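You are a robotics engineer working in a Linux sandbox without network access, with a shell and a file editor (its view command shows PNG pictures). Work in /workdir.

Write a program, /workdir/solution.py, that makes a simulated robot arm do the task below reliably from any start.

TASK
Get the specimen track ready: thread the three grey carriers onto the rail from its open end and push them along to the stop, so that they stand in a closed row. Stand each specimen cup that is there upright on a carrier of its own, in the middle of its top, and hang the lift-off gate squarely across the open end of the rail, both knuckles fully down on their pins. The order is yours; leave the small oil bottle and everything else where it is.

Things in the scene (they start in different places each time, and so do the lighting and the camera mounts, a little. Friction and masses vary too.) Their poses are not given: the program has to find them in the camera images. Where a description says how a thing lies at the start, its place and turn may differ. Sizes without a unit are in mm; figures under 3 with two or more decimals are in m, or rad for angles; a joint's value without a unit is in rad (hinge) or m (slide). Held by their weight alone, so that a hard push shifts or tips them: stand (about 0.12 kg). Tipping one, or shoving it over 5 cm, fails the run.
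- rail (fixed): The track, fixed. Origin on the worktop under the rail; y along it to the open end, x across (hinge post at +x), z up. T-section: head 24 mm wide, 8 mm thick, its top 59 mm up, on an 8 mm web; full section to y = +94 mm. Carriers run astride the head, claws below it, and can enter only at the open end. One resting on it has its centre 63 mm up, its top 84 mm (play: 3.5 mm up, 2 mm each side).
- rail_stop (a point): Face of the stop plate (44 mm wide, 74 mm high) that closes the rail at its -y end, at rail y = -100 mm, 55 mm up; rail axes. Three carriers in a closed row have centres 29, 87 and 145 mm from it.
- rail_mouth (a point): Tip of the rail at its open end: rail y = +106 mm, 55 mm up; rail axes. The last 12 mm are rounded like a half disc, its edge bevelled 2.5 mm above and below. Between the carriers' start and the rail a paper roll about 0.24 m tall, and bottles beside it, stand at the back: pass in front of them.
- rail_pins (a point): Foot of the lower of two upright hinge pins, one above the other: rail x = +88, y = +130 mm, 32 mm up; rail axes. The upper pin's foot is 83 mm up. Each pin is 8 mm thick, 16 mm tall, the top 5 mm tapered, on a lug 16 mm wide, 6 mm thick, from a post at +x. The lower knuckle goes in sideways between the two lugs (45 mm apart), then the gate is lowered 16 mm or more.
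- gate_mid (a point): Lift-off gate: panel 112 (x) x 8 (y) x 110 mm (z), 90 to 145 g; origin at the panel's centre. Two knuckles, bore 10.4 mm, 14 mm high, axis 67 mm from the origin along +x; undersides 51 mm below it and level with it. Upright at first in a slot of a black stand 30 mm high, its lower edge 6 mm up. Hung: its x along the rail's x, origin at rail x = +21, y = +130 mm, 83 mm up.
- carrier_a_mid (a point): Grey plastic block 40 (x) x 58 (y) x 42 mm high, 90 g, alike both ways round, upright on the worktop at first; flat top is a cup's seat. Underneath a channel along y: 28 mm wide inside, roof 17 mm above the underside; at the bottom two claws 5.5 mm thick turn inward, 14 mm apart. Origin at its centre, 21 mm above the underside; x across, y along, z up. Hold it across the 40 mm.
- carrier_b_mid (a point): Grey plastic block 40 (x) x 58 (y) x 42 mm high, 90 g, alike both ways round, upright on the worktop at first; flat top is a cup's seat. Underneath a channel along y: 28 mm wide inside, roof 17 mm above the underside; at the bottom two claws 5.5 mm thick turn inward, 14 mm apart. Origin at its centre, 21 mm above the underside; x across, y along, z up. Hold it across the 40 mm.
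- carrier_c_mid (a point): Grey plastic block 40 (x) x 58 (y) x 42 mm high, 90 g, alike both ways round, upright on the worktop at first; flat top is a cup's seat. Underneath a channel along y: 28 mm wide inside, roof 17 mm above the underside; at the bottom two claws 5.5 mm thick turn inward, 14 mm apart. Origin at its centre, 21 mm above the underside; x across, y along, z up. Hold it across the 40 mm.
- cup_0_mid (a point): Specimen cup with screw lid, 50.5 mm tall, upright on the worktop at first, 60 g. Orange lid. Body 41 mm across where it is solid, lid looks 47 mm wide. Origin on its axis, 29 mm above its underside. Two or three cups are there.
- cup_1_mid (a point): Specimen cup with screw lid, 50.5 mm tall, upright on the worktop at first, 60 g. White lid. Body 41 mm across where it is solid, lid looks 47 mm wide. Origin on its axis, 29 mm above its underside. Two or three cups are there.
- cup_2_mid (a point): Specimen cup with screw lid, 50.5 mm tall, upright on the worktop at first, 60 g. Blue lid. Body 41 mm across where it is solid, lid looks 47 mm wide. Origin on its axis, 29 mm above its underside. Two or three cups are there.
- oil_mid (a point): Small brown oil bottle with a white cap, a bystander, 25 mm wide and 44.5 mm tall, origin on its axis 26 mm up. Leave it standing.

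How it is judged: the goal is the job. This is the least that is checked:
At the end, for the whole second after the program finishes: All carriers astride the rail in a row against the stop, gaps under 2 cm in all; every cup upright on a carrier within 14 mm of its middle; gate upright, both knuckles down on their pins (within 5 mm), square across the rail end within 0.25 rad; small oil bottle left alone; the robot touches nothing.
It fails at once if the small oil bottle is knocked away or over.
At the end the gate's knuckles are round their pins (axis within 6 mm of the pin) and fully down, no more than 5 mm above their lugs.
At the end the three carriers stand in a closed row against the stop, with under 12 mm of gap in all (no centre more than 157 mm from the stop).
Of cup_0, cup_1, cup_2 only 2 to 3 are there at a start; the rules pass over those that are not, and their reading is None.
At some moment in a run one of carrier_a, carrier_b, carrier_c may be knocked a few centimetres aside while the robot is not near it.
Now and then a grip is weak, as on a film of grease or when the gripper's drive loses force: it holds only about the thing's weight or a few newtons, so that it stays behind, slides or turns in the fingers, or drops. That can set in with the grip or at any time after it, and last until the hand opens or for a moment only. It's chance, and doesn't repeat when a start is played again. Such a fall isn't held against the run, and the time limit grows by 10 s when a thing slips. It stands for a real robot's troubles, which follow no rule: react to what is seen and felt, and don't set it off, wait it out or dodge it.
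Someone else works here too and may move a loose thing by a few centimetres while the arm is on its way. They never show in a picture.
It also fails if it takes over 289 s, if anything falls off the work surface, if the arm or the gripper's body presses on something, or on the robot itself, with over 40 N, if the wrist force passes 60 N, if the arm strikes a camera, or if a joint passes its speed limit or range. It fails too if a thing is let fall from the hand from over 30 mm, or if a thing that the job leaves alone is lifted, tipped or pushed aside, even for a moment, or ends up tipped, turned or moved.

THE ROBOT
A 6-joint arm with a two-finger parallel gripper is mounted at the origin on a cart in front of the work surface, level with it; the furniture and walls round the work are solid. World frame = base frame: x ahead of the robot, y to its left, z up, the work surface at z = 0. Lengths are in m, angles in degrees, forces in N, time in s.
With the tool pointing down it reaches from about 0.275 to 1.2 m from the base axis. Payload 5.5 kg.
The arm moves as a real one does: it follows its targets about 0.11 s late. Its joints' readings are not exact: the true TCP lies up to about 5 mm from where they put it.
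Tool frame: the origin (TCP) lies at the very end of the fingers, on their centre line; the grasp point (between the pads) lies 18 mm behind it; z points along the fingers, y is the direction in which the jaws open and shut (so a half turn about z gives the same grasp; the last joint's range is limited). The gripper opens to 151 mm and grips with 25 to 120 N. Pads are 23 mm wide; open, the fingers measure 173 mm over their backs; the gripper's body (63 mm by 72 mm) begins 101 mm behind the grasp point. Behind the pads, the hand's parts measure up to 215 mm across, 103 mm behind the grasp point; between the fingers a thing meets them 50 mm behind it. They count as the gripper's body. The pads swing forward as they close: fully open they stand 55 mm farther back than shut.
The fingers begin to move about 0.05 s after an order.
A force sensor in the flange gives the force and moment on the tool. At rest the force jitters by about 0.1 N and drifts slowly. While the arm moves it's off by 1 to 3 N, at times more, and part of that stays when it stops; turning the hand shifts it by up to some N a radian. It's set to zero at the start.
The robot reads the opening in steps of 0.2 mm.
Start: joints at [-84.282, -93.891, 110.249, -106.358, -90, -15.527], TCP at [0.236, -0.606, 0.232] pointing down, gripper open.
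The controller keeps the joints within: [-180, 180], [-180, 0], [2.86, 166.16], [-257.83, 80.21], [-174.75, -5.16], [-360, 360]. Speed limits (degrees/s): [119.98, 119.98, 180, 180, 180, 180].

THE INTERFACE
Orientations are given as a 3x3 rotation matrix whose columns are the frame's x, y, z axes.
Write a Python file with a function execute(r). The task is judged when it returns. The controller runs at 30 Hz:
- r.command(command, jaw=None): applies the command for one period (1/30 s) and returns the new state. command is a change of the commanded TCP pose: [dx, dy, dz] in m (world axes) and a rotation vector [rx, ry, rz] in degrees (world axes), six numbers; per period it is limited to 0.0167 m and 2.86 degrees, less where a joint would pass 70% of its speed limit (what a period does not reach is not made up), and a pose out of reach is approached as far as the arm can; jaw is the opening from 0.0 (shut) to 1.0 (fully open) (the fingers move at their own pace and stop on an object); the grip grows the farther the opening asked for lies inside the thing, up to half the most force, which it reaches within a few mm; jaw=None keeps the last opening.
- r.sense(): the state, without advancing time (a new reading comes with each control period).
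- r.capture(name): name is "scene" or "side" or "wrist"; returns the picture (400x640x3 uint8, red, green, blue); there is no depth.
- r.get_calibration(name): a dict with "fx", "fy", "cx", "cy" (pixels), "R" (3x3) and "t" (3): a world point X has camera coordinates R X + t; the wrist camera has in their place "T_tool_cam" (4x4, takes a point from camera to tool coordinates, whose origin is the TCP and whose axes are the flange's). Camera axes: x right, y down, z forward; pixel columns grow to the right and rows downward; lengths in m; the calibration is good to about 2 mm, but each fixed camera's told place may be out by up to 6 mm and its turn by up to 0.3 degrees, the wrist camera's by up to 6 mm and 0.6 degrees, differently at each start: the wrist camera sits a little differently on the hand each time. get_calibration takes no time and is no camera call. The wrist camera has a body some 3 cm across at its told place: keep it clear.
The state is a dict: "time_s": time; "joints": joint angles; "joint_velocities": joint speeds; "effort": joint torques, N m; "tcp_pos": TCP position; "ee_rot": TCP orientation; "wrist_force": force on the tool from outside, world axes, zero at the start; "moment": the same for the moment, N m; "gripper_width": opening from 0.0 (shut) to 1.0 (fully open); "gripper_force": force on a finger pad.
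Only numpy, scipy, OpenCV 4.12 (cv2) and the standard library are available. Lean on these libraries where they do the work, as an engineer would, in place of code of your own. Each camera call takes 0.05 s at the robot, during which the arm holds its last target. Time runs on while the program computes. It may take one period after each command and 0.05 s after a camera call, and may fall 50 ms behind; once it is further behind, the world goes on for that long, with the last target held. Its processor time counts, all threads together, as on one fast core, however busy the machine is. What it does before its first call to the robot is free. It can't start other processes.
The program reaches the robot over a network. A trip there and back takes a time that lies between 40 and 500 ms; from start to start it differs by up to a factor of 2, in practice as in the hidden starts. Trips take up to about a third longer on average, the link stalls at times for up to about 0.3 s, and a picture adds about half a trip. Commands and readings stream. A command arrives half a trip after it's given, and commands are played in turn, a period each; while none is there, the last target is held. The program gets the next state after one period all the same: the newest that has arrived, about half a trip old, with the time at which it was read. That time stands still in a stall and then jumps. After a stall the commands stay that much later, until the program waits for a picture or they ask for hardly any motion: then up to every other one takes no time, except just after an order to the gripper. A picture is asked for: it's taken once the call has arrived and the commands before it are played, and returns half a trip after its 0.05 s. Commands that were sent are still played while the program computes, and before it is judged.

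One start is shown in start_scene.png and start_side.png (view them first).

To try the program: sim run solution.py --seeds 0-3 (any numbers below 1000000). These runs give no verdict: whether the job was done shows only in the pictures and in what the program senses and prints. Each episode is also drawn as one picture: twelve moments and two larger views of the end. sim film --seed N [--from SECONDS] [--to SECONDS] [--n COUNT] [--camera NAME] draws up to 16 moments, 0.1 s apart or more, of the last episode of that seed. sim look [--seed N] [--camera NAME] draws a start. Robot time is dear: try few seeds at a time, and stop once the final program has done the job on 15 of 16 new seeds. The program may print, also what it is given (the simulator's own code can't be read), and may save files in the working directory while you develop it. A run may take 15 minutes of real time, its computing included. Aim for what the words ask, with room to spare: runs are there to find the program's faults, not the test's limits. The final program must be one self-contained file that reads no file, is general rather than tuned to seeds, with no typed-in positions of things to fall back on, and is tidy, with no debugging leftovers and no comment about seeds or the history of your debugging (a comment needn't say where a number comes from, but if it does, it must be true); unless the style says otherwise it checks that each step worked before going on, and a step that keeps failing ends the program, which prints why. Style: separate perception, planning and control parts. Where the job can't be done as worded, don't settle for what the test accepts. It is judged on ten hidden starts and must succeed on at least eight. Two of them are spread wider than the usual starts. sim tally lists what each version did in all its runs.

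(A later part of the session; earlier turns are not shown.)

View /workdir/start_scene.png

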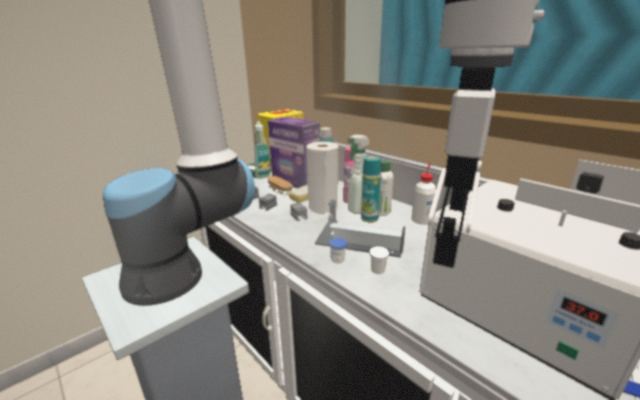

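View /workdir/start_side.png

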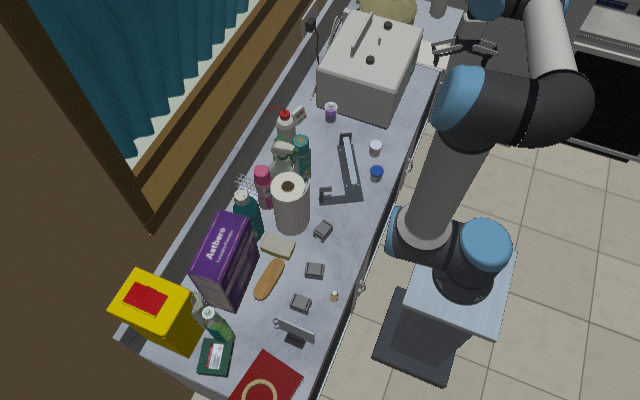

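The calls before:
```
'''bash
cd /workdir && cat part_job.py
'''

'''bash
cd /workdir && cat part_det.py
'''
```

```text
# ======================================================================================
# The job
# ======================================================================================

class JobFailed(Exception):
    """The job cannot be finished."""


class Job:
    TRIES = 5
    ROW_TOLERANCE = 2.5 * MM
    SEAT_TOLERANCE = 6 * MM
    GATE_CARRIED = 73 * MM  # height of its centre, which is 55 mm above its lower edge

    # Viewpoints (x, y, z, yaw) with the hand above the tall things or in front of them. The first
    # five see the rail, from yaws and heights that differ as the calibration needs.
    SURVEY = [(0.42, -0.30, 0.28, -60), (0.49, -0.19, 0.21, 20), (0.46, -0.16, 0.18, -70),
              (0.47, -0.29, 0.28, -170), (0.45, 0.03, 0.28, -180), (0.45, 0.29, 0.28, -180)]
    FROM_BEHIND = (0.6, 0.25, 0.33, -5)
    SEARCH = [(0.45, -0.33, 0.28, -160), (0.47, -0.15, 0.28, -180), (0.45, 0.1, 0.28, -180), (0.45, 0.33, 0.28, -180)]

    # How well a held thing's pose is known from the pick, and how far it may slip before it is gripped anew.
    LOOSENESS = {"carrier": spread((2, 0.5, 1.5), (1, 0.3, 1)), "cup": spread((1.5, 1.5, 1.5), (0, 0, 0)),
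                 "gate": spread((1, 1.5, 1.5), (0.5, 1, 1))}
    SLIP_LIMITS = {"carrier": (2.5 * MM, 2 * DEG), "cup": (6 * MM, 5 * DEG), "gate": (4 * MM, 2.5 * DEG)}

    def __init__(self, robot):
        self.arm = Arm(robot)
        self.scene = self.planner = None
        self.load = None

    def report(self, text):
        print(f"{self.arm.time:6.1f} s  {text}")

    def run(self):
        self.survey()
        self.mount_carriers()
        self.attempt(self.close_row)
        self.seat_cups()
        self.attempt(self.close_row)
        self.attempt(self.hang_gate)
        self.check_gate()
        self.seat_cups()  # any that has been moved meanwhile
        if self.row_slack() > 2 * self.ROW_TOLERANCE:
            raise JobFailed("the row has opened behind the gate")
        self.report("the track is ready")

    def attempt(self, step):
        for _ in range(self.TRIES):
            try:
                return step()
            except StepFailed as trouble:
                self.report(f"{step.__name__}: {trouble}")
                reason = trouble
            self.recover()
        raise JobFailed(f"{step.__name__} keeps failing: {reason}")

    def recover(self):
        """Empty the hand and look for whatever is missing: first nearby, then everywhere."""
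        if self.load:
            self.put_down(3 * MM, 38 * MM)  # it may have dropped, and stand below the fingers
        if self.scene.incomplete():
            self.look_around()
        if self.scene.incomplete():
            self.search()

    # ---- looking ----

    def tour(self, viewpoints):
        self.arm.rise(viewpoints[0][2] - self.arm.target[2, 3])
        self.arm.set_jaw(FULL_OPENING)
        views = []
        for x, y, z, yaw in viewpoints:
            self.arm.move(hand_pose(x, y, z, yaw * DEG), 0.3)
            views.append(self.arm.look())
        return views

    def survey(self):
        """Calibrate on the rail, find the things, and map the clutter round them."""
        *views, from_behind = self.tour([*self.SURVEY, self.FROM_BEHIND])
        rail = find_rail(views[:5])
        if rail is None:
            raise JobFailed("the rail was not found")
        self.scene = scene = Scene(rail)
        self.planner = Planner(scene, self.arm.calibration)
        for view in *views, from_behind:
            view.refresh()
        scene.take_stock(views, from_behind)
        self.report(f"found {len(scene.carriers)} carriers and the cups: {', '.join(sorted(scene.colours))}")
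        if scene.incomplete():
            self.search()

    def look_around(self):
        """A wide view of the worktop below the hand."""
        arm = self.arm
        arm.rise(0.24 - arm.target[2, 3], 0.25)
        arm.move(hand_pose(*arm.target[:3, 3], arm.yaw))
        arm.open_to(FULL_OPENING)
        view = arm.look()
        self.scene.note_loose_things(view)
        if self.scene.gate is None:
            self.scene.note_gate(view)

    def search(self):
        """Look the rail and the whole work area over afresh."""
        self.inspect_row()
        views = self.tour(self.SEARCH)
        self.scene.carriers = []
        for view in views:
            self.scene.note_loose_things(view)
        if self.scene.gate is None:
            self.scene.note_gate(views[-1])

    def inspect_row(self, newcomer=None):
        self.travel(self.scene.rail @ hand_pose(0, 15 * MM, 0.2, -np.pi / 2), 64 * MM)
        view = self.arm.look()
        self.scene.note_row(view, newcomer)
        return view

    # ---- handling ----

    def travel(self, goal, opening):
        """Go somewhere with the hand empty."""
        arm = self.arm
        arm.set_jaw(opening)
        arm.follow(self.planner.route(arm.waypoint, goal, max(opening, min(arm.opening, 64 * MM))))
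        arm.await_jaw()

    def carry(self, goal, watchful=True):
        """Take the load somewhere; if watchful, stop on the way when the grip weakens."""
        arm = self.arm
        path = self.planner.route(arm.waypoint, goal, arm.opening, (self.load.kind, self.load.held))
        return arm.follow(path, 0.13 if self.load.kind == "gate" else 0.2, 65 * DEG, loaded=watchful)

    def pick(self, kind, shape, target, grasps, locate):
        """Hover over a thing until it is seen where it is expected, then take it. Returns its pose."""
        arm = self.arm
        top = target[2, 3] + SOLIDS[kind][:, 4].max()

        def plan():
            best = self.planner.best_grasp(grasps(target), target, arm.yaw)
            if not best.feasible:
                raise StepFailed(f"no room for the hand round the {kind}")
            return best

        grasp = plan()
        for _ in range(4):
            hover = shifted(grasp.tool, (0, 0, top + 35 * MM - grasp.tool[2, 3]))
            self.travel(hover, grasp.opening)
            target = locate(arm.look(), target)
            grasp = plan()
            if gap(grasp.tool, hover) < 13 * MM and np.linalg.norm(untwist(inv(hover) @ grasp.tool)[3:]) < 16 * DEG:
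                break
        else:
            raise StepFailed(f"the {kind} does not stay in place")
        arm.set_jaw(grasp.opening)
        arm.move(shifted(grasp.tool, (0, 0, top + 15 * MM - grasp.tool[2, 3])))
        arm.await_jaw()
        arm.tare()
        finger_ends = np.min([apply(grasp.tool, hull)[:, 2] for hull in hand_hulls(grasp.opening)])
        entry = top - finger_ends
        careful = [(entry + 2.5 * MM, entry - (8 if kind == "cup" else 3) * MM)]
        if arm.feel(grasp.tool[:3, 3], 0.06, careful) is not None:
            arm.rise(hover[2, 3] - arm.target[2, 3])
            raise StepFailed(f"the fingers met something on the way down to the {kind}")
        if not arm.grip(grasp.width):
            self.release(grasp.opening, hover[2, 3] - arm.target[2, 3])
            raise StepFailed(f"no firm grip on the {kind}")
        self.load = Load(kind, shape, grasp, inv(arm.pose) @ target)
        return target

    def check_load(self):
        """Look at the thing in the hand; returns the view, and whether it sits as it was gripped."""
        arm, load = self.arm, self.load
        view = arm.look()
        if not arm.holds(load.grasp.width):
            self.load = None
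            raise StepFailed(f"the {load.kind} has left the hand")
        rail_in_front = [(self.scene.rail, RAIL.boxes)]
        held = find_held(view, load.shape, load.as_gripped, self.LOOSENESS[load.kind], rail_in_front)
        load.seen = held is not None
        if not load.seen:
            return view, False
        load.held = held
        return view, arm.grip_is_firm and load.moved_less_than(*self.SLIP_LIMITS[load.kind])

    def slipping(self):
        return StepFailed(f"the {self.load.kind} slips, with {self.arm.state['gripper_force']:.0f} N on the pads")

    def require_steady(self):
        view, steady = self.check_load()
        if not steady:
            raise self.slipping()
        return view

    def lift(self, height):
        """Raise a thing just gripped, and make sure that it has come along."""
        arm = self.arm
        start = arm.target
        if not (arm.rise(height, 0.07, loaded=True) and self.check_load()[1]):
            trouble = self.slipping()
            self.lower_and_release(start[:3, 3], height)
            raise trouble

    def lower(self, goal, doubt):
        """Lower the load until it stands, which it may do up to `doubt` above the goal."""
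        self.arm.tare()
        self.arm.slide(goal, 0.04, [(doubt, 0)])

    def lower_and_release(self, goal, doubt):
        if self.arm.holds(self.load.grasp.width):
            self.lower(goal, doubt)
        self.release(self.load.grasp.opening, 75 * MM)

    def release(self, opening, rise):
        self.arm.open_to(opening)
        self.load = None
        self.arm.rise(rise)

    def put_down(self, room, doubt):
        """Stand the load on the nearest part of the worktop that leaves `room` round it."""
        arm = self.arm
        spot = self.planner.free_spot(arm.target, self.load, room)
        height = np.clip(arm.target[2, 3] - spot[2, 3], 2 * MM, doubt + 3 * MM)
        self.carry(shifted(spot, (0, 0, height)), watchful=False)
        self.lower_and_release(spot[:3, 3] - (0, 0, 2 * MM), doubt + 2 * MM)
        self.scene.note_loose_things(arm.look())

    def move_into_the_open(self):
        """Take a thing just gripped to where it can be gripped properly, and find it again there."""
        arm, kind = self.arm, self.load.kind
        start = arm.target
        if not (arm.rise(18 * MM, 0.06, loaded=True) and arm.holds(self.load.grasp.width)):
            trouble = self.slipping()
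            self.lower_and_release(start[:3, 3], 18 * MM)
            raise trouble
        self.put_down(20 * MM, 12 * MM)
        self.report(f"put a {kind} down in the open")
        self.recover()

    # ---- carriers ----

    def locate_carrier(self, view, expected):
        scene = self.scene
        seen, _ = scene.note_loose_things(view)
        if scene.gate is not None and gap(scene.gate, view.tool) < 0.16:
            scene.note_gate(view, scene.gate[:2, 3])
        seen = [T for T in seen if gap(T, expected) < 0.06]
        if not seen:
            scene.carriers = [T for T in scene.carriers if T is not expected]
            raise StepFailed("the carrier is not where it was")
        return min(seen, key=lambda T: gap(T, expected))

    def next_carrier(self):
        """The carrier that is easiest to take, and of those the nearest to the rail."""
        def cost(carrier):
            grasp = self.planner.best_grasp(carrier_grasps(carrier), carrier, self.arm.yaw)
            return not grasp.feasible, grasp.cost + max(10 - grasp.room / MM, 0) + 10 * gap(carrier, self.scene.rail)

        if not self.scene.carriers:
            raise StepFailed("a carrier is missing; it may have fallen over")
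        return min(self.scene.carriers, key=cost)

    def mount_carriers(self):
        for _ in range(3 * CARRIERS):
            self.attempt(self.mount_carrier)
            if len(self.scene.row) == CARRIERS:
                return
        raise JobFailed("no place was found where a carrier can be gripped properly")

    def mount_carrier(self):
        arm, scene = self.arm, self.scene
        carrier = self.pick("carrier", CARRIER, self.next_carrier(), carrier_grasps, self.locate_carrier)
        scene.carriers = [T for T in scene.carriers if T is not carrier]
        load = self.load
        if load.grasp.makeshift:
            return self.move_into_the_open()
        if load.held[0, 1] > 0:  # either end may lead: take the one on the camera's side
            load.held = load.as_gripped = load.held @ pose(yaw=np.pi)
        self.lift(18 * MM)
        self.thread_carrier()
        count = len(scene.row)
        scene.row.append(arm.target @ load.held)
        self.release(49 * MM, 45 * MM)
        self.inspect_row(scene.row[-1])
        if len(scene.row) == count:
            raise StepFailed("the carrier is not on the rail")
        self.report(f"carrier {len(scene.row)} is on the rail, gaps {self.row_slack() / MM:.1f} mm")
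        if self.row_slack() > self.ROW_TOLERANCE:
            self.push_row()

    def thread_carrier(self):
        """Line the held carrier up with the rail's open end and slide it on until it meets the stop or the row."""
        arm, scene, load = self.arm, self.scene, self.load
        riding = RIDING_Z + RIDING_PLAY / 2
        touching = MOUTH_Y + CARRIER_LENGTH / 2
        before_mouth = pose(0, touching + 8 * MM, riding)
        arrived = False
        while not arrived:
            arrived = self.carry(scene.rail @ before_mouth @ inv(load.held))
            view = self.require_steady()
        rail = scene.rail_seen_in(view, [(view.tool @ load.held, bounds("carrier"))])
        arm.move(rail @ before_mouth @ inv(load.held))
        arm.tare()
        beyond_home = STOP_Y + (len(scene.row) + 0.5) * CARRIER_LENGTH - 3 * MM
        run = touching - beyond_home
        goal = (rail @ pose(0, beyond_home, riding) @ inv(load.held))[:3, 3]
        entered = run - arm.slide(goal, 0.07, [(run, run - 14 * MM), (5 * MM, 0)])
        if entered < 50 * MM:
            if arm.slide(arm.target[:3, 3] + rail[:3, 1] * (entered + 10 * MM), 0.02) > 8 * MM:
                raise JobFailed("a carrier is jammed on the rail's end")
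            raise StepFailed("the carrier does not go onto the rail")

    def row_slack(self):
        """The gaps in the row, all together."""
        row = self.scene.row
        return self.scene.on_rail(row[-1])[1] - STOP_Y - (len(row) - 0.5) * CARRIER_LENGTH

    def push_row(self):
        """Push the carriers on the rail to the stop with the shut fingers."""
        arm, scene = self.arm, self.scene
        pad_half_width, standoff = 11.5 * MM, 8 * MM
        behind = scene.on_rail(scene.row[-1])[1] + CARRIER_LENGTH / 2 + pad_half_width + standoff
        start = scene.rail @ hand_pose(0, behind, 68 * MM, -np.pi / 2)
        self.travel(shifted(start, (0, 0, 80 * MM)), 0.0)
        arm.move(shifted(start, (0, 0, 25 * MM)))
        arm.tare()
        if arm.feel(start[:3, 3], 0.03, [(21 * MM, 12 * MM)]) is None:
            run = standoff + self.row_slack() + 6 * MM
            arm.feel(start[:3, 3] - scene.rail[:3, 1] * run, 0.03, [(11 * MM, 0)])
            arm.move(shifted(arm.target, scene.rail[:3, 1] * standoff))
        arm.rise(80 * MM)
        self.inspect_row()
        self.report(f"pushed the row, gaps {self.row_slack() / MM:.1f} mm")

    def close_row(self):
        if self.row_slack() > self.ROW_TOLERANCE:
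            self.push_row()
        if self.row_slack() > self.ROW_TOLERANCE:
            raise StepFailed("the row is not closed")

    # ---- cups ----

    def unseated_cups(self):
        scene = self.scene
        seated = {colour for colour, cup in scene.cups.items()
                  if scene.seat_of(cup) is not None and gap(cup, scene.row[scene.seat_of(cup)]) < self.SEAT_TOLERANCE}
        return scene.colours - seated

    def next_cup(self):
        """A cup that stands badly on the row, or else the upright one with most room round it; else None."""
        def ease(colour):
            cup = self.scene.cups[colour]
            grasp = self.planner.best_grasp(cup_grasps(cup), cup, self.arm.yaw)
            return cup[2, 3] > SEAT_Z / 2, min(grasp.room, 12 * MM)

        return max(sorted(self.unseated_cups() & set(self.scene.cups)), key=ease, default=None)

    def right_cup(self):
        """Tip a fallen cup up, or as a first step lay it down where and how that can be done."""
        scene = self.scene
        if not scene.fallen:
            raise StepFailed("a cup is missing")
        colour = min(scene.fallen)

        def locate(view, _):
            del scene.fallen[colour]
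            scene.note_loose_things(view)
            if colour not in scene.fallen:
                raise StepFailed(f"the fallen {colour} cup is not where it was")
            return scene.fallen[colour]

        self.pick("fallen cup", FALLEN_CUP, scene.fallen[colour], fallen_cup_grasps, locate)
        del scene.fallen[colour]
        if not self.load.grasp.makeshift:
            self.load.kind, self.load.held = "cup", self.load.held @ CUP_IN_FALLEN
        self.move_into_the_open()

    def seat_cups(self):
        for _ in range(4 * len(LIDS)):
            self.attempt(self.seat_cup)
            if not self.unseated_cups():
                return
        raise JobFailed("a cup does not come to stand on its carrier")

    def seat_cup(self):
        arm, scene = self.arm, self.scene
        if not self.unseated_cups():
            return
        colour = self.next_cup()
        if colour is None:
            return self.right_cup()

        def locate(view, expected):
            seen = scene.note_loose_things(view)[1] if expected[2, 3] < SEAT_Z / 2 else scene.cups_on_row(view)
            del scene.cups[colour]
            if colour not in seen:
                raise StepFailed(f"the {colour} cup is not where it was")
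            scene.cups[colour] = seen[colour]
            return seen[colour]

        self.pick("cup", LIDS[colour], scene.cups[colour], cup_grasps, locate)
        del scene.cups[colour]
        self.lift(18 * MM)

        taken = {scene.seat_of(cup) for cup in scene.cups.values()}
        carrier = next(T for i, T in enumerate(scene.row) if i not in taken)
        seat = pose(*carrier[:2, 3], SEAT_Z)
        placing = self.planner.best_grasp(cup_placings(seat, self.load.held), None, arm.yaw).tool

        def over_seat(height):
            return shifted(placing, seat[:3, 3] + (0, 0, height) - apply(placing, self.load.held[:3, 3]))

        while not self.carry(over_seat(18 * MM)) and gap(arm.target, seat) > 12 * MM:
            self.require_steady()
        _, steady = self.check_load()
        arm.move(over_seat(np.clip(arm.target[2, 3] - over_seat(0)[2, 3], 2 * MM, 18 * MM)))
        self.lower(over_seat(-4 * MM)[:3, 3], (8 if steady else 22) * MM)
        scene.cups[colour] = seat
        self.release(54 * MM, 55 * MM)
        self.inspect_row()
        if colour in self.unseated_cups():
            raise StepFailed(f"the {colour} cup does not stand in the middle of its carrier")
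        self.report(f"the {colour} cup stands {gap(scene.cups[colour], carrier) / MM:.1f} mm from its carrier's middle")

    # ---- gate ----

    def locate_gate(self, view, expected):
        gate = self.scene.note_gate(view, expected[:2, 3])
        if gate is None:
            self.scene.gate = None
            raise StepFailed("the gate is not where it was")
        return gate

    def hang_gate(self):
        scene = self.scene
        if scene.gate is None:
            raise StepFailed("the gate is not in its stand")
        self.pick("gate", GATE, scene.gate, gate_grasps, self.locate_gate)
        self.lift(34 * MM)
        scene.gate = None
        try:
            self.bring_gate_onto_pins()
        except StepFailed as trouble:
            raise JobFailed(f"{trouble}; a gate outside its stand cannot be taken up again") from trouble
        self.release(24 * MM, 90 * MM)
        scene.gate = scene.rail @ HUNG

    def check_gate(self):
        """Look at the hung gate from above, and from over the row, where its height shows."""
        scene = self.scene
        self.arm.move(shifted(self.arm.target, -30 * MM * scene.rail[:3, 0]))
        view = self.arm.look()
        rail = scene.rail_seen_in(view, [(scene.gate, bounds("gate", -55 * MM))])
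        views = [view, self.inspect_row()]
        fit = Fit(GATE, rail @ HUNG, views, spread((1.5, 4, 2), (1, 1.5, 4)), (6, 4, 3, 2), [(rail, RAIL.boxes)])
        offset, turn = hinge_error(rail, fit.pose)
        self.report(f"the knuckles are {offset / MM:.1f} mm off their seats, the gate {turn / DEG:.1f} deg askew")
        if fit.support < 0.45 or offset > 5 * MM or turn > 8 * DEG:
            raise JobFailed("the gate does not hang as it should")

    def bring_gate_onto_pins(self):
        """Sideways between the lugs, then down until the knuckles rest on them."""
        arm, scene, load = self.arm, self.scene, self.load
        lift, aside = 21 * MM, 42 * MM
        for _ in range(2 * self.TRIES):
            beside_pins = pose(-aside, 0, lift) @ HUNG
            arrived = self.carry_gate(scene.rail @ beside_pins @ inv(load.held))
            view, steady = self.check_load()
            if arrived and not load.seen and aside < 80 * MM:
                aside = 80 * MM  # near the hinge, tall things can come between the camera and the gate
                continue
            if not steady:
                self.regrip_gate()
            if not (steady and arrived):
                continue
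            rail = scene.rail_seen_in(view, [(view.tool @ load.held, bounds("gate", -55 * MM))])
            beside, down = rail @ beside_pins @ inv(load.held), rail @ HUNG @ inv(load.held)
            arm.move(beside)
            arm.tare()
            if arm.feel(down[:3, 3] + (0, 0, lift), 0.04, [(18 * MM, 9 * MM)]) is None:
                rests = arm.slide(down[:3, 3] - (0, 0, 5 * MM), 0.04, [(lift + MM, 15 * MM), (7 * MM, 0)]) > 0
                view, _ = self.check_load()
                if (rests or load.seen) and hinge_error(rail, view.tool @ load.held)[0] < 5 * MM:
                    return
                arm.slide(np.r_[arm.target[:2, 3], beside[2, 3]], 0.02)
            self.report("the knuckles did not go onto the pins")
            if arm.slide(beside[:3, 3], 0.02) > 10 * MM:
                raise StepFailed("the gate is caught on the hinge post")
        raise StepFailed("the gate does not go onto its pins")

    def carry_gate(self, goal):
        """Carry the gate just above the worktop, so that a sliding gate comes to stand between the fingers."""
        arm = self.arm
        low_goal = shifted(goal, (0, 0, self.GATE_CARRIED - (goal @ self.load.held)[2, 3]))
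        entry = self.planner.lane_entry(low_goal, self.load) if gap(arm.target, self.scene.stand) < 0.1 else None
        stops = [entry, low_goal if gap(arm.target, goal) > 0.05 else None, goal]
        return all(self.carry(stop) for stop in stops if stop is not None)

    def regrip_gate(self):
        """Stand a slipping gate on its lower edge, and grip it anew with the fingers still round it."""
        arm, load = self.arm, self.load

        def standing():
            x, y, z = (arm.target @ load.held)[:3, 3]
            return pose(x, y, z if load.seen else 55 * MM, yaw_of(arm.target))

        self.report("the gate slips in the fingers")
        if gap(arm.target, self.scene.stand) < 0.1:
            self.carry(self.planner.clear_of_stand(arm.target), watchful=False)
        self.lower(np.r_[arm.target[:2, 3], 56 * MM], 60 * MM)
        self.check_load()
        for _ in range(self.TRIES):
            gate = standing()
            arm.open_to(14 * MM)
            arm.tare()
            arm.feel(gate_grasps(gate)[0].tool[:3, 3], 0.03, [(8 * MM if load.seen else 60 * MM, 0)])
            firm = arm.grip(GATE_THICKNESS)
            load.held = load.as_gripped = inv(arm.pose) @ gate
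            self.check_load()
            if firm and load.seen and load.moved_less_than(5 * MM, 8 * DEG):  # it may stand on something uneven
                load.as_gripped = load.held
                return
        raise StepFailed("no sound grip on the gate")


def execute(r):
    cv2.setNumThreads(1)
    try:
        Job(r).run()
    except (JobFailed, StepFailed) as trouble:
        print(f"Stopped: {trouble}")
```

```text
# ======================================================================================
# Perception: the things of the job
# ======================================================================================
# Frames: the rail's and the gate's are those of the task; a carrier's, a cup's and the oil
# bottle's have their origin in the middle of the underside, and a fallen cup's x points to its lid.
# Edge models are in mm.

CARRIERS = 3
CARRIER_WIDTH, CARRIER_LENGTH, CARRIER_HEIGHT = 40 * MM, 58 * MM, 42 * MM
CUP_WIDTH = 41 * MM
LID_TOP, CAP_TOP = 55.5 * MM, 50.3 * MM  # as they show in pictures, some 5 mm above the solid part
GATE_THICKNESS, GATE_IN_STAND, KNUCKLE_X = 8 * MM, 61 * MM, 67 * MM
STOP_Y, MOUTH_Y, RIDING_Z, RIDING_PLAY = -100 * MM, 106 * MM, 42 * MM, 3.5 * MM
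SEAT_Z = RIDING_Z + CARRIER_HEIGHT
HUNG = pose(21 * MM, 130 * MM, 83 * MM)


def rail_base_edges(density):
    return [line((-30, 142), (-30, -102), 6, 1, 10 * density, 0), line((96, 145), (-27, 145), 6, 1, 6 * density, 0),
            line((33, 115), (86, 115), 6, 1, 3 * density, 0), line((30, -102), (30, 112), 6, 1, 8 * density, 0)]


def lying_rim(x, radius, outward):
    """The upper part of a circle round a fallen cup's axis."""
    angles = np.linspace(-50, 50, 9) * DEG
    circle = zip(radius * np.sin(angles), 20.5 + radius * np.cos(angles))
    return np.array([(x, y, z, outward, 0, z, 0) for y, z in circle])


RAIL_BASE = Shape(rail_base_edges(1))
RAIL = Shape(
    rail_base_edges(3)
    + [line((-29, -105), (-23, -105), 6, 1, 2, 0), line((23, -105), (29, -105), 6, 1, 2, 0)]
    + [line((-11.65, 90), (-11.65, -90), 58, -1, 20), line((11.65, -90), (11.65, 90), 58, -1, 20)]  # head
    + [arc((0, 94), 11.65, 56, -1, 8, span=180)]  # its tip
    + [arc((x, y), 4, 9, -1, 8) for x in (-21, 21) for y in (-80, 80)]  # screws
    + [arc((88, 130), 1.8, z, -1, 8) for z in (48, 99)],  # pin tips
    boxes=[(-12.5, -100, 51, 12.5, 105, 57.5), (-22, -108, 6, 22, -100, 74), (79, 121, 77, 120, 139, 83),
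           (79, 121, 26, 120, 139, 32), (108, 120, 6, 123, 140, 86)])

STRIPE_EDGES = [rectangle((-16.9, 16.9), (y - 1.5, y + 1.5), 42.5, 1, (8, 3)) for y in (-22, 22)]
CLAW_EDGES = [line((k * (x + 2.5), k * 28.7), (k * (x - 2.5), k * 28.7), 5.5, -1, 4)
              for x in (-10.5, 10.5) for k in (1, -1)]
STRIPES = Shape(STRIPE_EDGES)
CARRIER = Shape(STRIPE_EDGES + CLAW_EDGES, boxes=[(-20, -29, 17, 20, 29, 41), (-20, -29, 0, -14, 29, 17),
                                                  (14, -29, 0, 20, 29, 17)])

LID_MIXES = {"orange": (0.8, 0.0, -0.8), "blue": (-0.8, 0.0, 0.8), "white": (0.3, 0.59, 0.11)}
LIDS = {colour: Shape([arc((0, 0), 23, LID_TOP / MM, -1, 48)], mix=mix, slack=1.3) for colour, mix in LID_MIXES.items()}
FALLEN_CUP = Shape([line((-23, -18.7), (18, -21), 20.5, 0, 10), line((18, 21), (-23, 18.7), 20.5, 0, 10),
                    line((21, -23.6), (29, -23.6), 20.5, 0, 4), line((29, 23.6), (21, 23.6), 20.5, 0, 4),
                    lying_rim(-25, 18, -1), lying_rim(19.5, 23.3, -1), lying_rim(31.3, 23, 1)], slack=1.3)
CUP_IN_FALLEN = np.array([[0, 0, 1, -25 * MM], [1, 0, 0, 0], [0, 1, 0, CUP_WIDTH / 2], [0, 0, 0, 1]])
OIL_CAP = Shape([arc((0, 0), 7.6, CAP_TOP / MM, -1, 16)], mix=(0.0, 0.3, 0.7))

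RING_EDGES = [arc((67, 0), radius, z, sign, 20) for z in (13, -38) for radius, sign in ((8.1, -1), (5.5, 1))]
GATE_TOP = Shape([rectangle((-55.2, 55.2), (-3.45, 3.45), 54.5, -1, (20, 4))])
GATE = Shape([rectangle((-55.2, 55.2), (-3.45, 3.45), 54.5, -1, (10, 4))] + RING_EDGES, slack=1.3,
             boxes=[(-56, -4, -55, 56, 4, 53.5), (59.5, -6, 0, 74.5, 6, 12), (61, -8, 0, 73, 8, 12)])
STAND = Shape([rectangle((-30, 30), (-30, 30), 6, 1, (8, 8), 0)])

# Solids for clearance and hiding: x from, x to, y from, y to, top, rounding of the outline.
SOLIDS = {
    "rail": [(-30, 30, -105, 145, 9, 0), (30, 126, 115, 145, 6, 0), (-12, 12, -100, 106, 59, 0),
             (-22, 22, -108, -100, 74, 0), (80, 123, 121, 139, 99, 0)],
    "carrier": [(-20, 20, -29, 29, 42, 0)],
    "cup": [(0, 0, 0, 0, 56, 23.5)],
    "fallen cup": [(-25, 30, -22, 22, 44, 0)],
    "oil": [(0, 0, 0, 0, 51, 14)],
    "gate": [(-56, 56, -4, 4, 55, 2), (67, 67, 0, 0, 14, 9)],
    "stand": [(-30, 30, -30, 30, 6, 0), (-25, 25, -13, 13, 30, 0)],
}
SOLIDS = {kind: np.array(parts) * MM for kind, parts in SOLIDS.items()}


def bounds(kind, underside=0.0):
    """Boxes round the solids of a kind of thing."""
    return np.array([(x0 - r, y0 - r, underside, x1 + r, y1 + r, top) for x0, x1, y0, y1, top, r in SOLIDS[kind]])


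def search_grid(view, cell, near=None, radius=0.1):
    """Cells round `near`, or else over the part of the work area below the camera."""
    if near is None:
        near, radius = view.tool[:2, 3], 0.8 * view.camera[2, 3]
    low, high = np.maximum(near - radius, WORK_AREA[0]), np.minimum(near + radius, WORK_AREA[1])
    return Grid(low, np.maximum(high, low + cell), cell)


def colours_at(view, T, radii, z):
    """The colours in sight on level circles round a thing's axis; black if there are none."""
    at = view.pixels(apply(T, np.vstack([arc((0, 0), radius, z, 0, 16)[:, :3] for radius in radii])))
    at = np.round(at[view.sees(at)]).astype(int)
    return view.rgb[at[:, 1], at[:, 0]] if len(at) else np.zeros((1, 3))


def colour_at(view, T, radius, z):
    return np.median(colours_at(view, T, [radius], z), 0)


def find_rail(views):
    """Find the rail and calibrate on it. Returns its pose, or None."""
    def search(view, grid, turns, count):
        return search_plane(view, RAIL_BASE, 3 * MM, grid, turns * DEG, count, 8 * MM)

    def fit_near(view, rough):
        nearby = Grid(rough[:2, 3] - 0.035, rough[:2, 3] + 0.035, 2 * MM)
        guesses = search(view, nearby, yaw_of(rough) / DEG + np.arange(-4, 4.1, 1), 6)
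        fits = [Fit(RAIL, guess, [view], spread((5, 5, 5), (0.5, 0.5, 1)), (8, 5, 3, 2)) for _, guess in guesses]
        return max(fits, key=lambda fit: fit.hits)

    firsts = [search(view, search_grid(view, 4 * MM), np.arange(0, 360, 3), 1)[0] for view in views]
    fits = [fit_near(view, max(firsts, key=lambda first: first[0])[1]) for view in views]
    usable = [(view, fit.pose) for view, fit in zip(views, fits) if fit.support > 0.7]
    if len(usable) < 3:
        return None
    rail, support = calibrate(views[0].calibration, [view for view, _ in usable], RAIL, [T for _, T in usable])
    return rail if min(support) > 0.65 else None


def find_carriers(view):
    """Upright carriers on the worktop."""
    grid = search_grid(view, 1.2 * MM)
    found = []
    for score, guess in search_plane(view, STRIPES, 42.5 * MM, grid, np.arange(0, 180, 6) * DEG, 12, 0.01):
        if score < 0.35:
            break
        if any(gap(guess, other) < 0.036 for other in found):
            continue
        for aside in (0, 3 * MM, -3 * MM, 6 * MM, -6 * MM):  # the search places a carrier poorly along its stripes
            fit = Fit(STRIPES, guess @ pose(aside), [view], reaches=(3, 2, 2))
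            if fit.support > 0.85 and fit.coverage > 0.85 and looks_like_carrier(view, fit.pose):
                found.append(fit.pose)
                break
    return found


def looks_like_carrier(view, T):
    """Is the top between the stripes an even grey?"""
    spots = [(x, y, 42) for x in (-13, -6, 0, 6, 13) for y in (-16, -8, 0, 8, 16)]
    at = np.round(view.pixels(apply(T, np.array(spots) * MM))).astype(int)
    colours = view.rgb[at[:, 1].clip(0, view.rgb.shape[0] - 1), at[:, 0].clip(0, view.rgb.shape[1] - 1)]
    mean = colours.mean(0)
    return np.ptp(mean) < 0.3 * mean.max() and np.ptp(colours.mean(1)) < 0.3 * mean.mean()


def colour_name(colour, around):
    red, green, blue = colour
    if red > 2 * blue and red > 1.4 * green and green > 1.1 * blue:
        return "orange"
    if blue > 1.8 * red and blue > 1.3 * green:
        return "blue"
    if np.ptp(colour) < 0.25 * colour.max() and colour.mean() > 0.95 * around.mean():
        return "white"
    return None


def lid_colour(view, T):
    """The name of the lid's colour if the top of a cup at T is evenly coloured, else None."""
    low, top, high = np.percentile(colours_at(view, T, np.array([5, 10, 15, 19]) * MM, LID_TOP), (10, 50, 90), 0)
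    return colour_name(top, colour_at(view, T, 32 * MM, LID_TOP)) if (high - low).max() < 0.22 * top.max() else None


def find_cups(view, base=0.0, near=None):
    """Lid colours and poses of what looks like upright cups with undersides at height `base`, the best last."""
    grid = search_grid(view, 1.5 * MM, near, 0.16)
    found = []
    for colour, lid in LIDS.items():
        for score, guess in search_plane(view, lid, base + LID_TOP, grid, [0.0], 4, 0.02):
            if score < 0.25:
                break
            fit = Fit(lid, shifted(guess, (0, 0, base)), [view], spread((5, 5, 0), (0, 0, 0)), (3, 2, 2))
            if fit.support > 0.66 and fit.coverage > 0.6 and lid_colour(view, fit.pose) == colour:
                found.insert(0, (colour, fit.pose))
    return found


def find_fallen_cups(view):
    """Cups lying on their side on the worktop, by lid colour."""
    grid = search_grid(view, 2 * MM)
    guesses = search_plane(view, FALLEN_CUP, 30 * MM, grid, np.arange(0, 360, 8) * DEG, 12, 0.01)
    fits = [Fit(FALLEN_CUP, guess @ pose(yaw=turn), [view], spread((5, 5, 0), (0, 0, 6)), (6, 4, 2))
            for _, guess in guesses for turn in (0, np.pi)]
    found = {}
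    for fit in sorted(fits, key=lambda f: -f.hits):
        if fit.support < 0.68 or fit.coverage < 0.6 or any(gap(fit.pose, T) < 0.03 for T in found.values()):
            continue
        lid = colour_at(view, fit.pose @ pose(25 * MM), 2 * MM, 44 * MM)
        body = colour_at(view, fit.pose, 8 * MM, 40 * MM)
        worktop = np.max([colour_at(view, fit.pose, radius * MM, 0.0) for radius in (50, 75, 100)], 0)
        if colour_name(body, 1.1 * worktop) == "white":
            found.setdefault(colour_name(lid, worktop), fit.pose)
    return found


def find_oil(view):
    """The oil bottle: a white cap on a brown shoulder."""
    for score, guess in search_plane(view, OIL_CAP, CAP_TOP, search_grid(view, 1.5 * MM), [0.0], 8, 0.01):
        if score < 0.4:
            break
        cap, shoulder = colour_at(view, guess, 3 * MM, CAP_TOP), colour_at(view, guess, 10.5 * MM, 31 * MM)
        if np.ptp(cap) < 0.25 * cap.max() and shoulder[0] - shoulder[2] > 0.25 * shoulder[0]:
            fit = Fit(OIL_CAP, guess, [view], spread((3, 3, 0), (0, 0, 0)), (2, 2))
            if fit.support > 0.7 and fit.coverage > 0.9:
                return fit.pose
    return None


def stand_under(gate):
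    return shifted(gate, (0, 0, -gate[2, 3]))


def find_gate(view, near=None):
    """The gate upright in its stand: the best fit of top edge, knuckles and stand together."""
    grid = search_grid(view, 1.5 * MM, near, 0.12)
    top = GATE_IN_STAND + 54.5 * MM
    # The search cannot tell the gate's ends apart, and places it poorly along its length.
    starts = [pose(along, 0, GATE_IN_STAND, turn) for along in np.arange(-12, 13, 4) * MM for turn in (0, np.pi)]
    best, best_score = None, 0.0
    for _, guess in search_plane(view, GATE_TOP, top, grid, np.arange(0, 180, 3) * DEG, 5, 0.012):
        for start in starts:
            fit = Fit(GATE, guess @ start, [view], spread((5, 5, 0), (0, 0, 3)), (5, 3, 2))
            if fit.support < 0.5:
                continue
            stand = Fit(STAND, stand_under(fit.pose), [view], spread((2, 2, 0), (0, 0, 2)), (4, 2),
                        screens=[(fit.pose, GATE.boxes)])
            if stand.support > 0.5 and fit.hits + stand.hits > best_score:
                best, best_score = fit.pose, fit.hits + stand.hits
    return best


def hinge_error(rail, gate):
    """How far the farther knuckle is from its seat on the pin, and how far the gate is from square."""
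    knuckles = [(KNUCKLE_X, 0, 0), (KNUCKLE_X, 0, -51 * MM)]
    offsets = apply(gate, knuckles) - apply(rail @ HUNG, knuckles)
    offsets[:, 2] = np.maximum(offsets[:, 2], 0)
    return np.linalg.norm(offsets, axis=1).max(), abs(wrap(yaw_of(gate) - yaw_of(rail)))


def find_held(view, shape, expected, sigmas, screens):
    """Where a thing sits in the hand: as expected, unless it clearly fits better slid or turned between the pads."""
    def fit_from(start, reaches, doubt=3):
        return Fit(shape, view.tool @ start, [view], doubt * sigmas, reaches, screens)

    best, needed = fit_from(expected, (4, 3, 2, 2), doubt=1), 0.55
    if best.support < 0.65:
        pads = pose(z=-18 * MM)
        turns = np.arange(-30, 31, 6) * DEG if sigmas[3:].max() > 0.1 * DEG else [0]
        steps_aside = int(np.abs(shape.points[:, :2]).max() / (8 * MM))
        moves = [(0, turn) for turn in turns] + [(6 * MM * n, 0) for n in range(-steps_aside, steps_aside + 1)]
        starts = [pads @ twist((aside, 0, slide, 0, turn, 0)) @ inv(pads) @ expected
                  for slide in np.arange(0, 50, 8) * MM for aside, turn in moves]
        moved = max((fit_from(start, (6, 3)) for start in starts), key=lambda f: f.hits)
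        moved = fit_from(inv(view.tool) @ moved.pose, (2, 2))
        if moved.support > best.support + 0.2:
            best, needed = moved, 0.65
    held = inv(view.tool) @ best.pose
    between_pads = abs(held[1, 3]) < 2.5 * MM
    return held if best.support > needed and best.coverage > 0.25 and between_pads else None


def steepness(image):
    """Change per pixel, in the channel where it is largest."""
    return np.hypot(cv2.Sobel(image, cv2.CV_32F, 1, 0), cv2.Sobel(image, cv2.CV_32F, 0, 1)).max(2) / 8


class ClutterMap:
    """Level distance, layer by layer, to whatever is neither bare worktop nor a thing of the job.

    Clutter counts as tall, except where a view from behind looks across it onto the worktop.
    """

    HEIGHT, LAYER = 0.27, 0.01

    def __init__(self, views, things, from_behind=None):
        self.grid = Grid((0.2, -0.62), (0.8, 0.62), 3 * MM)
        rail = dict(things)["rail"]
        bare = np.any([self._bare_worktop(view, rail) for view in views], 0)
        covered, in_sight = np.swapaxes([self._covered(view, things) for view in views], 0, 1)
        free = bare | (in_sight.any(0) & (covered | ~in_sight).all(0))
        free = cv2.morphologyEx(free.astype(np.uint8), cv2.MORPH_CLOSE, np.ones((7, 7)))
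        front_edge = np.median([row.argmax() for row in free if row.any()])
        free[:, :int(front_edge) + 6] = 1
        layers = np.maximum.accumulate([free, *(self._seen_through(from_behind, rail) if from_behind else ())])
        outside, inside = ([cv2.distanceTransform(layer, cv2.DIST_L2, 5) for layer in m] for m in (layers, 1 - layers))
        self.distances = np.subtract(outside, inside) * self.grid.cell

    def _seen_through(self, view, rail):
        """For each layer above the worktop, the cells through which bare worktop or a carrier's top is seen."""
        tops = np.zeros(view.clear.shape, np.uint8)
        for carrier in find_carriers(view):
            corners = view.pixels(apply(carrier, box_corners((-20, 20), (-29, 29), (42,)) * MM))
            cv2.fillConvexPoly(tops, cv2.convexHull(corners.astype(np.int32)), 1)
        seen = view.from_above(tops, self.grid, 0.0)[0] | self._bare_worktop(view, rail)
        seen = cv2.morphologyEx(seen, cv2.MORPH_CLOSE, np.ones((9, 9)))
        eye = self.grid.index(view.camera[:2, 3])
        for share in np.arange(self.LAYER, self.HEIGHT, self.LAYER) / view.camera[2, 3]:
            yield cv2.warpAffine(seen, np.c_[np.eye(2) * (1 - share), eye * share], self.grid.size)

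    def _bare_worktop(self, view, rail):
        """The largest patch of the worktop plane with one hue and no edge, and the like behind the rail."""
        levels = np.log(view.rgb + 10)
        hues = cv2.GaussianBlur(levels[..., 1:] - levels[..., :1], (0, 0), 1.5)
        edges = np.maximum(steepness(levels) / 0.024, steepness(hues) / 0.0035)
        edges, in_sight = view.from_above(cv2.dilate(edges, np.ones((3, 3))), self.grid, 0.0)
        level, hue = (view.from_above(image, self.grid, 0.0)[0] for image in (levels, hues))
        (first, _), (last, _) = self.grid.index(WORK_AREA).astype(int)
        front_half = np.s_[:, first:(first + last) // 2]
        even = (edges < 1) & in_sight
        even &= np.abs(hue - np.median(hue[front_half][even[front_half]], 0)).max(2) < 0.035
        even = cv2.morphologyEx(even.astype(np.uint8), cv2.MORPH_OPEN, np.ones((3, 3)))
        _, labels = cv2.connectedComponents(even, connectivity=4)
        front = labels[front_half]
        patch = labels == np.bincount(front[front > 0], minlength=2).argmax()
        behind_rail = apply(rail, np.linspace((42, -90, 0), (42, 100, 0), 20) * MM)
        columns, rows = np.round(self.grid.index(behind_rail[:, :2])).astype(int).T
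        votes = np.bincount(labels[rows, columns], minlength=2)[1:]
        if votes.max() >= 8:
            behind = labels == votes.argmax() + 1
            if np.abs(level[behind].mean(0) - level[patch].mean(0)).max() < 0.2:
                patch |= behind
        return cv2.dilate(patch.astype(np.uint8), np.ones((3, 3))) > 0

    def _covered(self, view, things):
        """The cells that known things cover or hide in a view, and the cells in sight."""
        covered = np.zeros(view.clear.shape, np.uint8)
        for kind, T in things:
            for x0, y0, _, x1, y1, top in bounds(kind):
                corners = view.pixels(apply(T, box_corners((x0, x1), (y0, y1), (-T[2, 3], top))))
                cv2.fillConvexPoly(covered, cv2.convexHull(corners.astype(np.int32)), 1)
        covered, in_sight = view.from_above(cv2.dilate(covered, np.ones((9, 9))), self.grid, 0.0)
        return covered > 0, in_sight

    def distance(self, points):
        at = np.clip(np.round(self.grid.index(points[..., :2])), 0, np.array(self.grid.size) - 1).astype(int)
        layer = np.clip(points[..., 2] / self.LAYER - 0.5, 0, len(self.distances) - 1).astype(int)
        return np.maximum(self.distances[layer, at[..., 1], at[..., 0]], points[..., 2] - self.HEIGHT)


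class Scene:
    """What is known of the things on the worktop; a thing in the hand is not in it."""

    def __init__(self, rail):
        self.rail = rail
        self.carriers = []  # loose ones
        self.row = []  # carriers on the rail, from the stop on
        self.cups, self.fallen = {}, {}  # by lid colour
        self.colours = set()  # of the cups that are there
        self.gate = self.stand = self.oil = self.clutter = None

    def things(self):
        listed = [("rail", self.rail), ("gate", self.gate), ("stand", self.stand), ("oil", self.oil)]
        listed += [("carrier", T) for T in self.carriers + self.row] + [("cup", T) for T in self.cups.values()]
        listed += [("fallen cup", T) for T in self.fallen.values()]
        return [(kind, T) for kind, T in listed if T is not None]

    def incomplete(self):
        cups_missing = len(self.colours) < 2 or self.colours - set(self.cups) - set(self.fallen)
        return len(self.carriers) + len(self.row) < CARRIERS or cups_missing or self.gate is None

    def on_rail(self, T):
        """A pose's position in rail axes."""
        return apply(inv(self.rail), T[:3, 3])

    def seat_of(self, cup):
        """The index of the carrier a cup stands on, or None."""
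        near = [i for i, carrier in enumerate(self.row) if gap(cup, carrier) < CARRIER_LENGTH / 2]
        return near[0] if near and cup[2, 3] > SEAT_Z / 2 else None

    def take_stock(self, views, from_behind):
        """Find the things and map the clutter round them.

        Bottle tops can pass for lids, so a first map serves to tell which lids have bare worktop round them.
        """
        lids = [("cup", T) for view in views for _, T in find_cups(view)]
        self.clutter = ClutterMap(views, self.things() + lids)
        for view in views:
            self.note_loose_things(view)
        self.note_gate(views[-1])
        self.clutter = ClutterMap(views, self.things(), from_behind)

    def in_the_open(self, cup):
        return self.clutter.distance(cup[:3, 3]) > 30 * MM

    def note_loose_things(self, view):
        """Bring the things on the worktop up to date; returns the carriers and cups seen."""
        carriers = find_carriers(view)
        unseen = [old for old in self.carriers if all(gap(old, new) > 0.03 for new in carriers)]
        newcomers = [new for new in carriers if all(gap(old, new) > 0.03 for old in self.carriers)]
        while unseen and newcomers and len(unseen) + len(carriers) + len(self.row) > CARRIERS:
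            unseen.pop(int(np.argmin([min(gap(old, new) for new in newcomers) for old in unseen])))
        self.carriers = carriers + unseen
        cups = {colour: T for colour, T in find_cups(view) if self.in_the_open(T)}
        self.cups.update(cups)
        self.colours.update(cups)
        missing = self.colours - set(self.cups)
        fallen = self.fallen | (find_fallen_cups(view) if missing else {})
        self.fallen = {colour: T for colour, T in fallen.items() if colour in missing}
        oil = find_oil(view)
        if oil is not None and (self.oil is None or gap(oil, self.oil) < 0.06):
            self.oil = oil
        return carriers, cups

    def note_gate(self, view, near=None):
        gate = find_gate(view, near)
        if gate is not None:
            self.gate, self.stand = gate, stand_under(gate)
        return gate

    def cups_on_row(self, view):
        return {colour: T for colour, T in find_cups(view, SEAT_Z, self.rail[:2, 3])
                if any(gap(T, carrier) < CARRIER_LENGTH for carrier in self.row)
                and abs(self.on_rail(T)[0]) < CARRIER_WIDTH}

    def note_row(self, view, newcomer=None):
        """Bring the carriers on the rail and the cups on them up to date, from a view of the whole rail.

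        A newcomer stays in the row only if it is seen there; the others cannot have left it.
        """
        cups = self.cups_on_row(view)
        self.cups = {colour: T for colour, T in self.cups.items() if T[2, 3] < SEAT_Z / 2} | cups
        self.colours.update(cups)
        screens = [(T, np.array([(-24, -20, 0, 24, 20, 56), (-20, -24, 0, 20, 24, 56)]) * MM) for T in cups.values()]

        def fit_at(T):
            return Fit(STRIPES, T, [view], spread((2, 3, 0), (0, 0, 2)), (4, 2, 2), screens)

        row = []
        for old in self.row:
            fit = fit_at(pose(*old[:2, 3], RIDING_Z, yaw_of(self.rail)))
            if fit.coverage < 0.3:
                row.append(old)
                continue
            if fit.support < 0.8:
                nearest = self.on_rail(row[-1])[1] + CARRIER_LENGTH if row else STOP_Y + CARRIER_LENGTH / 2
                fits = (fit_at(self.rail @ pose(0, y, RIDING_Z)) for y in np.arange(nearest, MOUTH_Y, 4 * MM))
                fit = next((f for f in fits if f.support > 0.8 and f.coverage > 0.3), None)
            if fit is not None:
                row.append(fit.pose)
            elif old is not newcomer:
                row.append(old)
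        self.row = row

    def rail_seen_in(self, view, screens=()):
        """The rail as it lies in one picture, which takes out what error the calibration leaves there."""
        screens = [(T, bounds(kind)) for kind, T in self.things() if kind in ("carrier", "cup")] + list(screens)
        fit = Fit(RAIL, self.rail, [view], spread((1, 1, 0.4), (0, 0, 0.05)), (3, 2, 2), screens)
        return fit.pose if fit.support > 0.6 else self.rail
```

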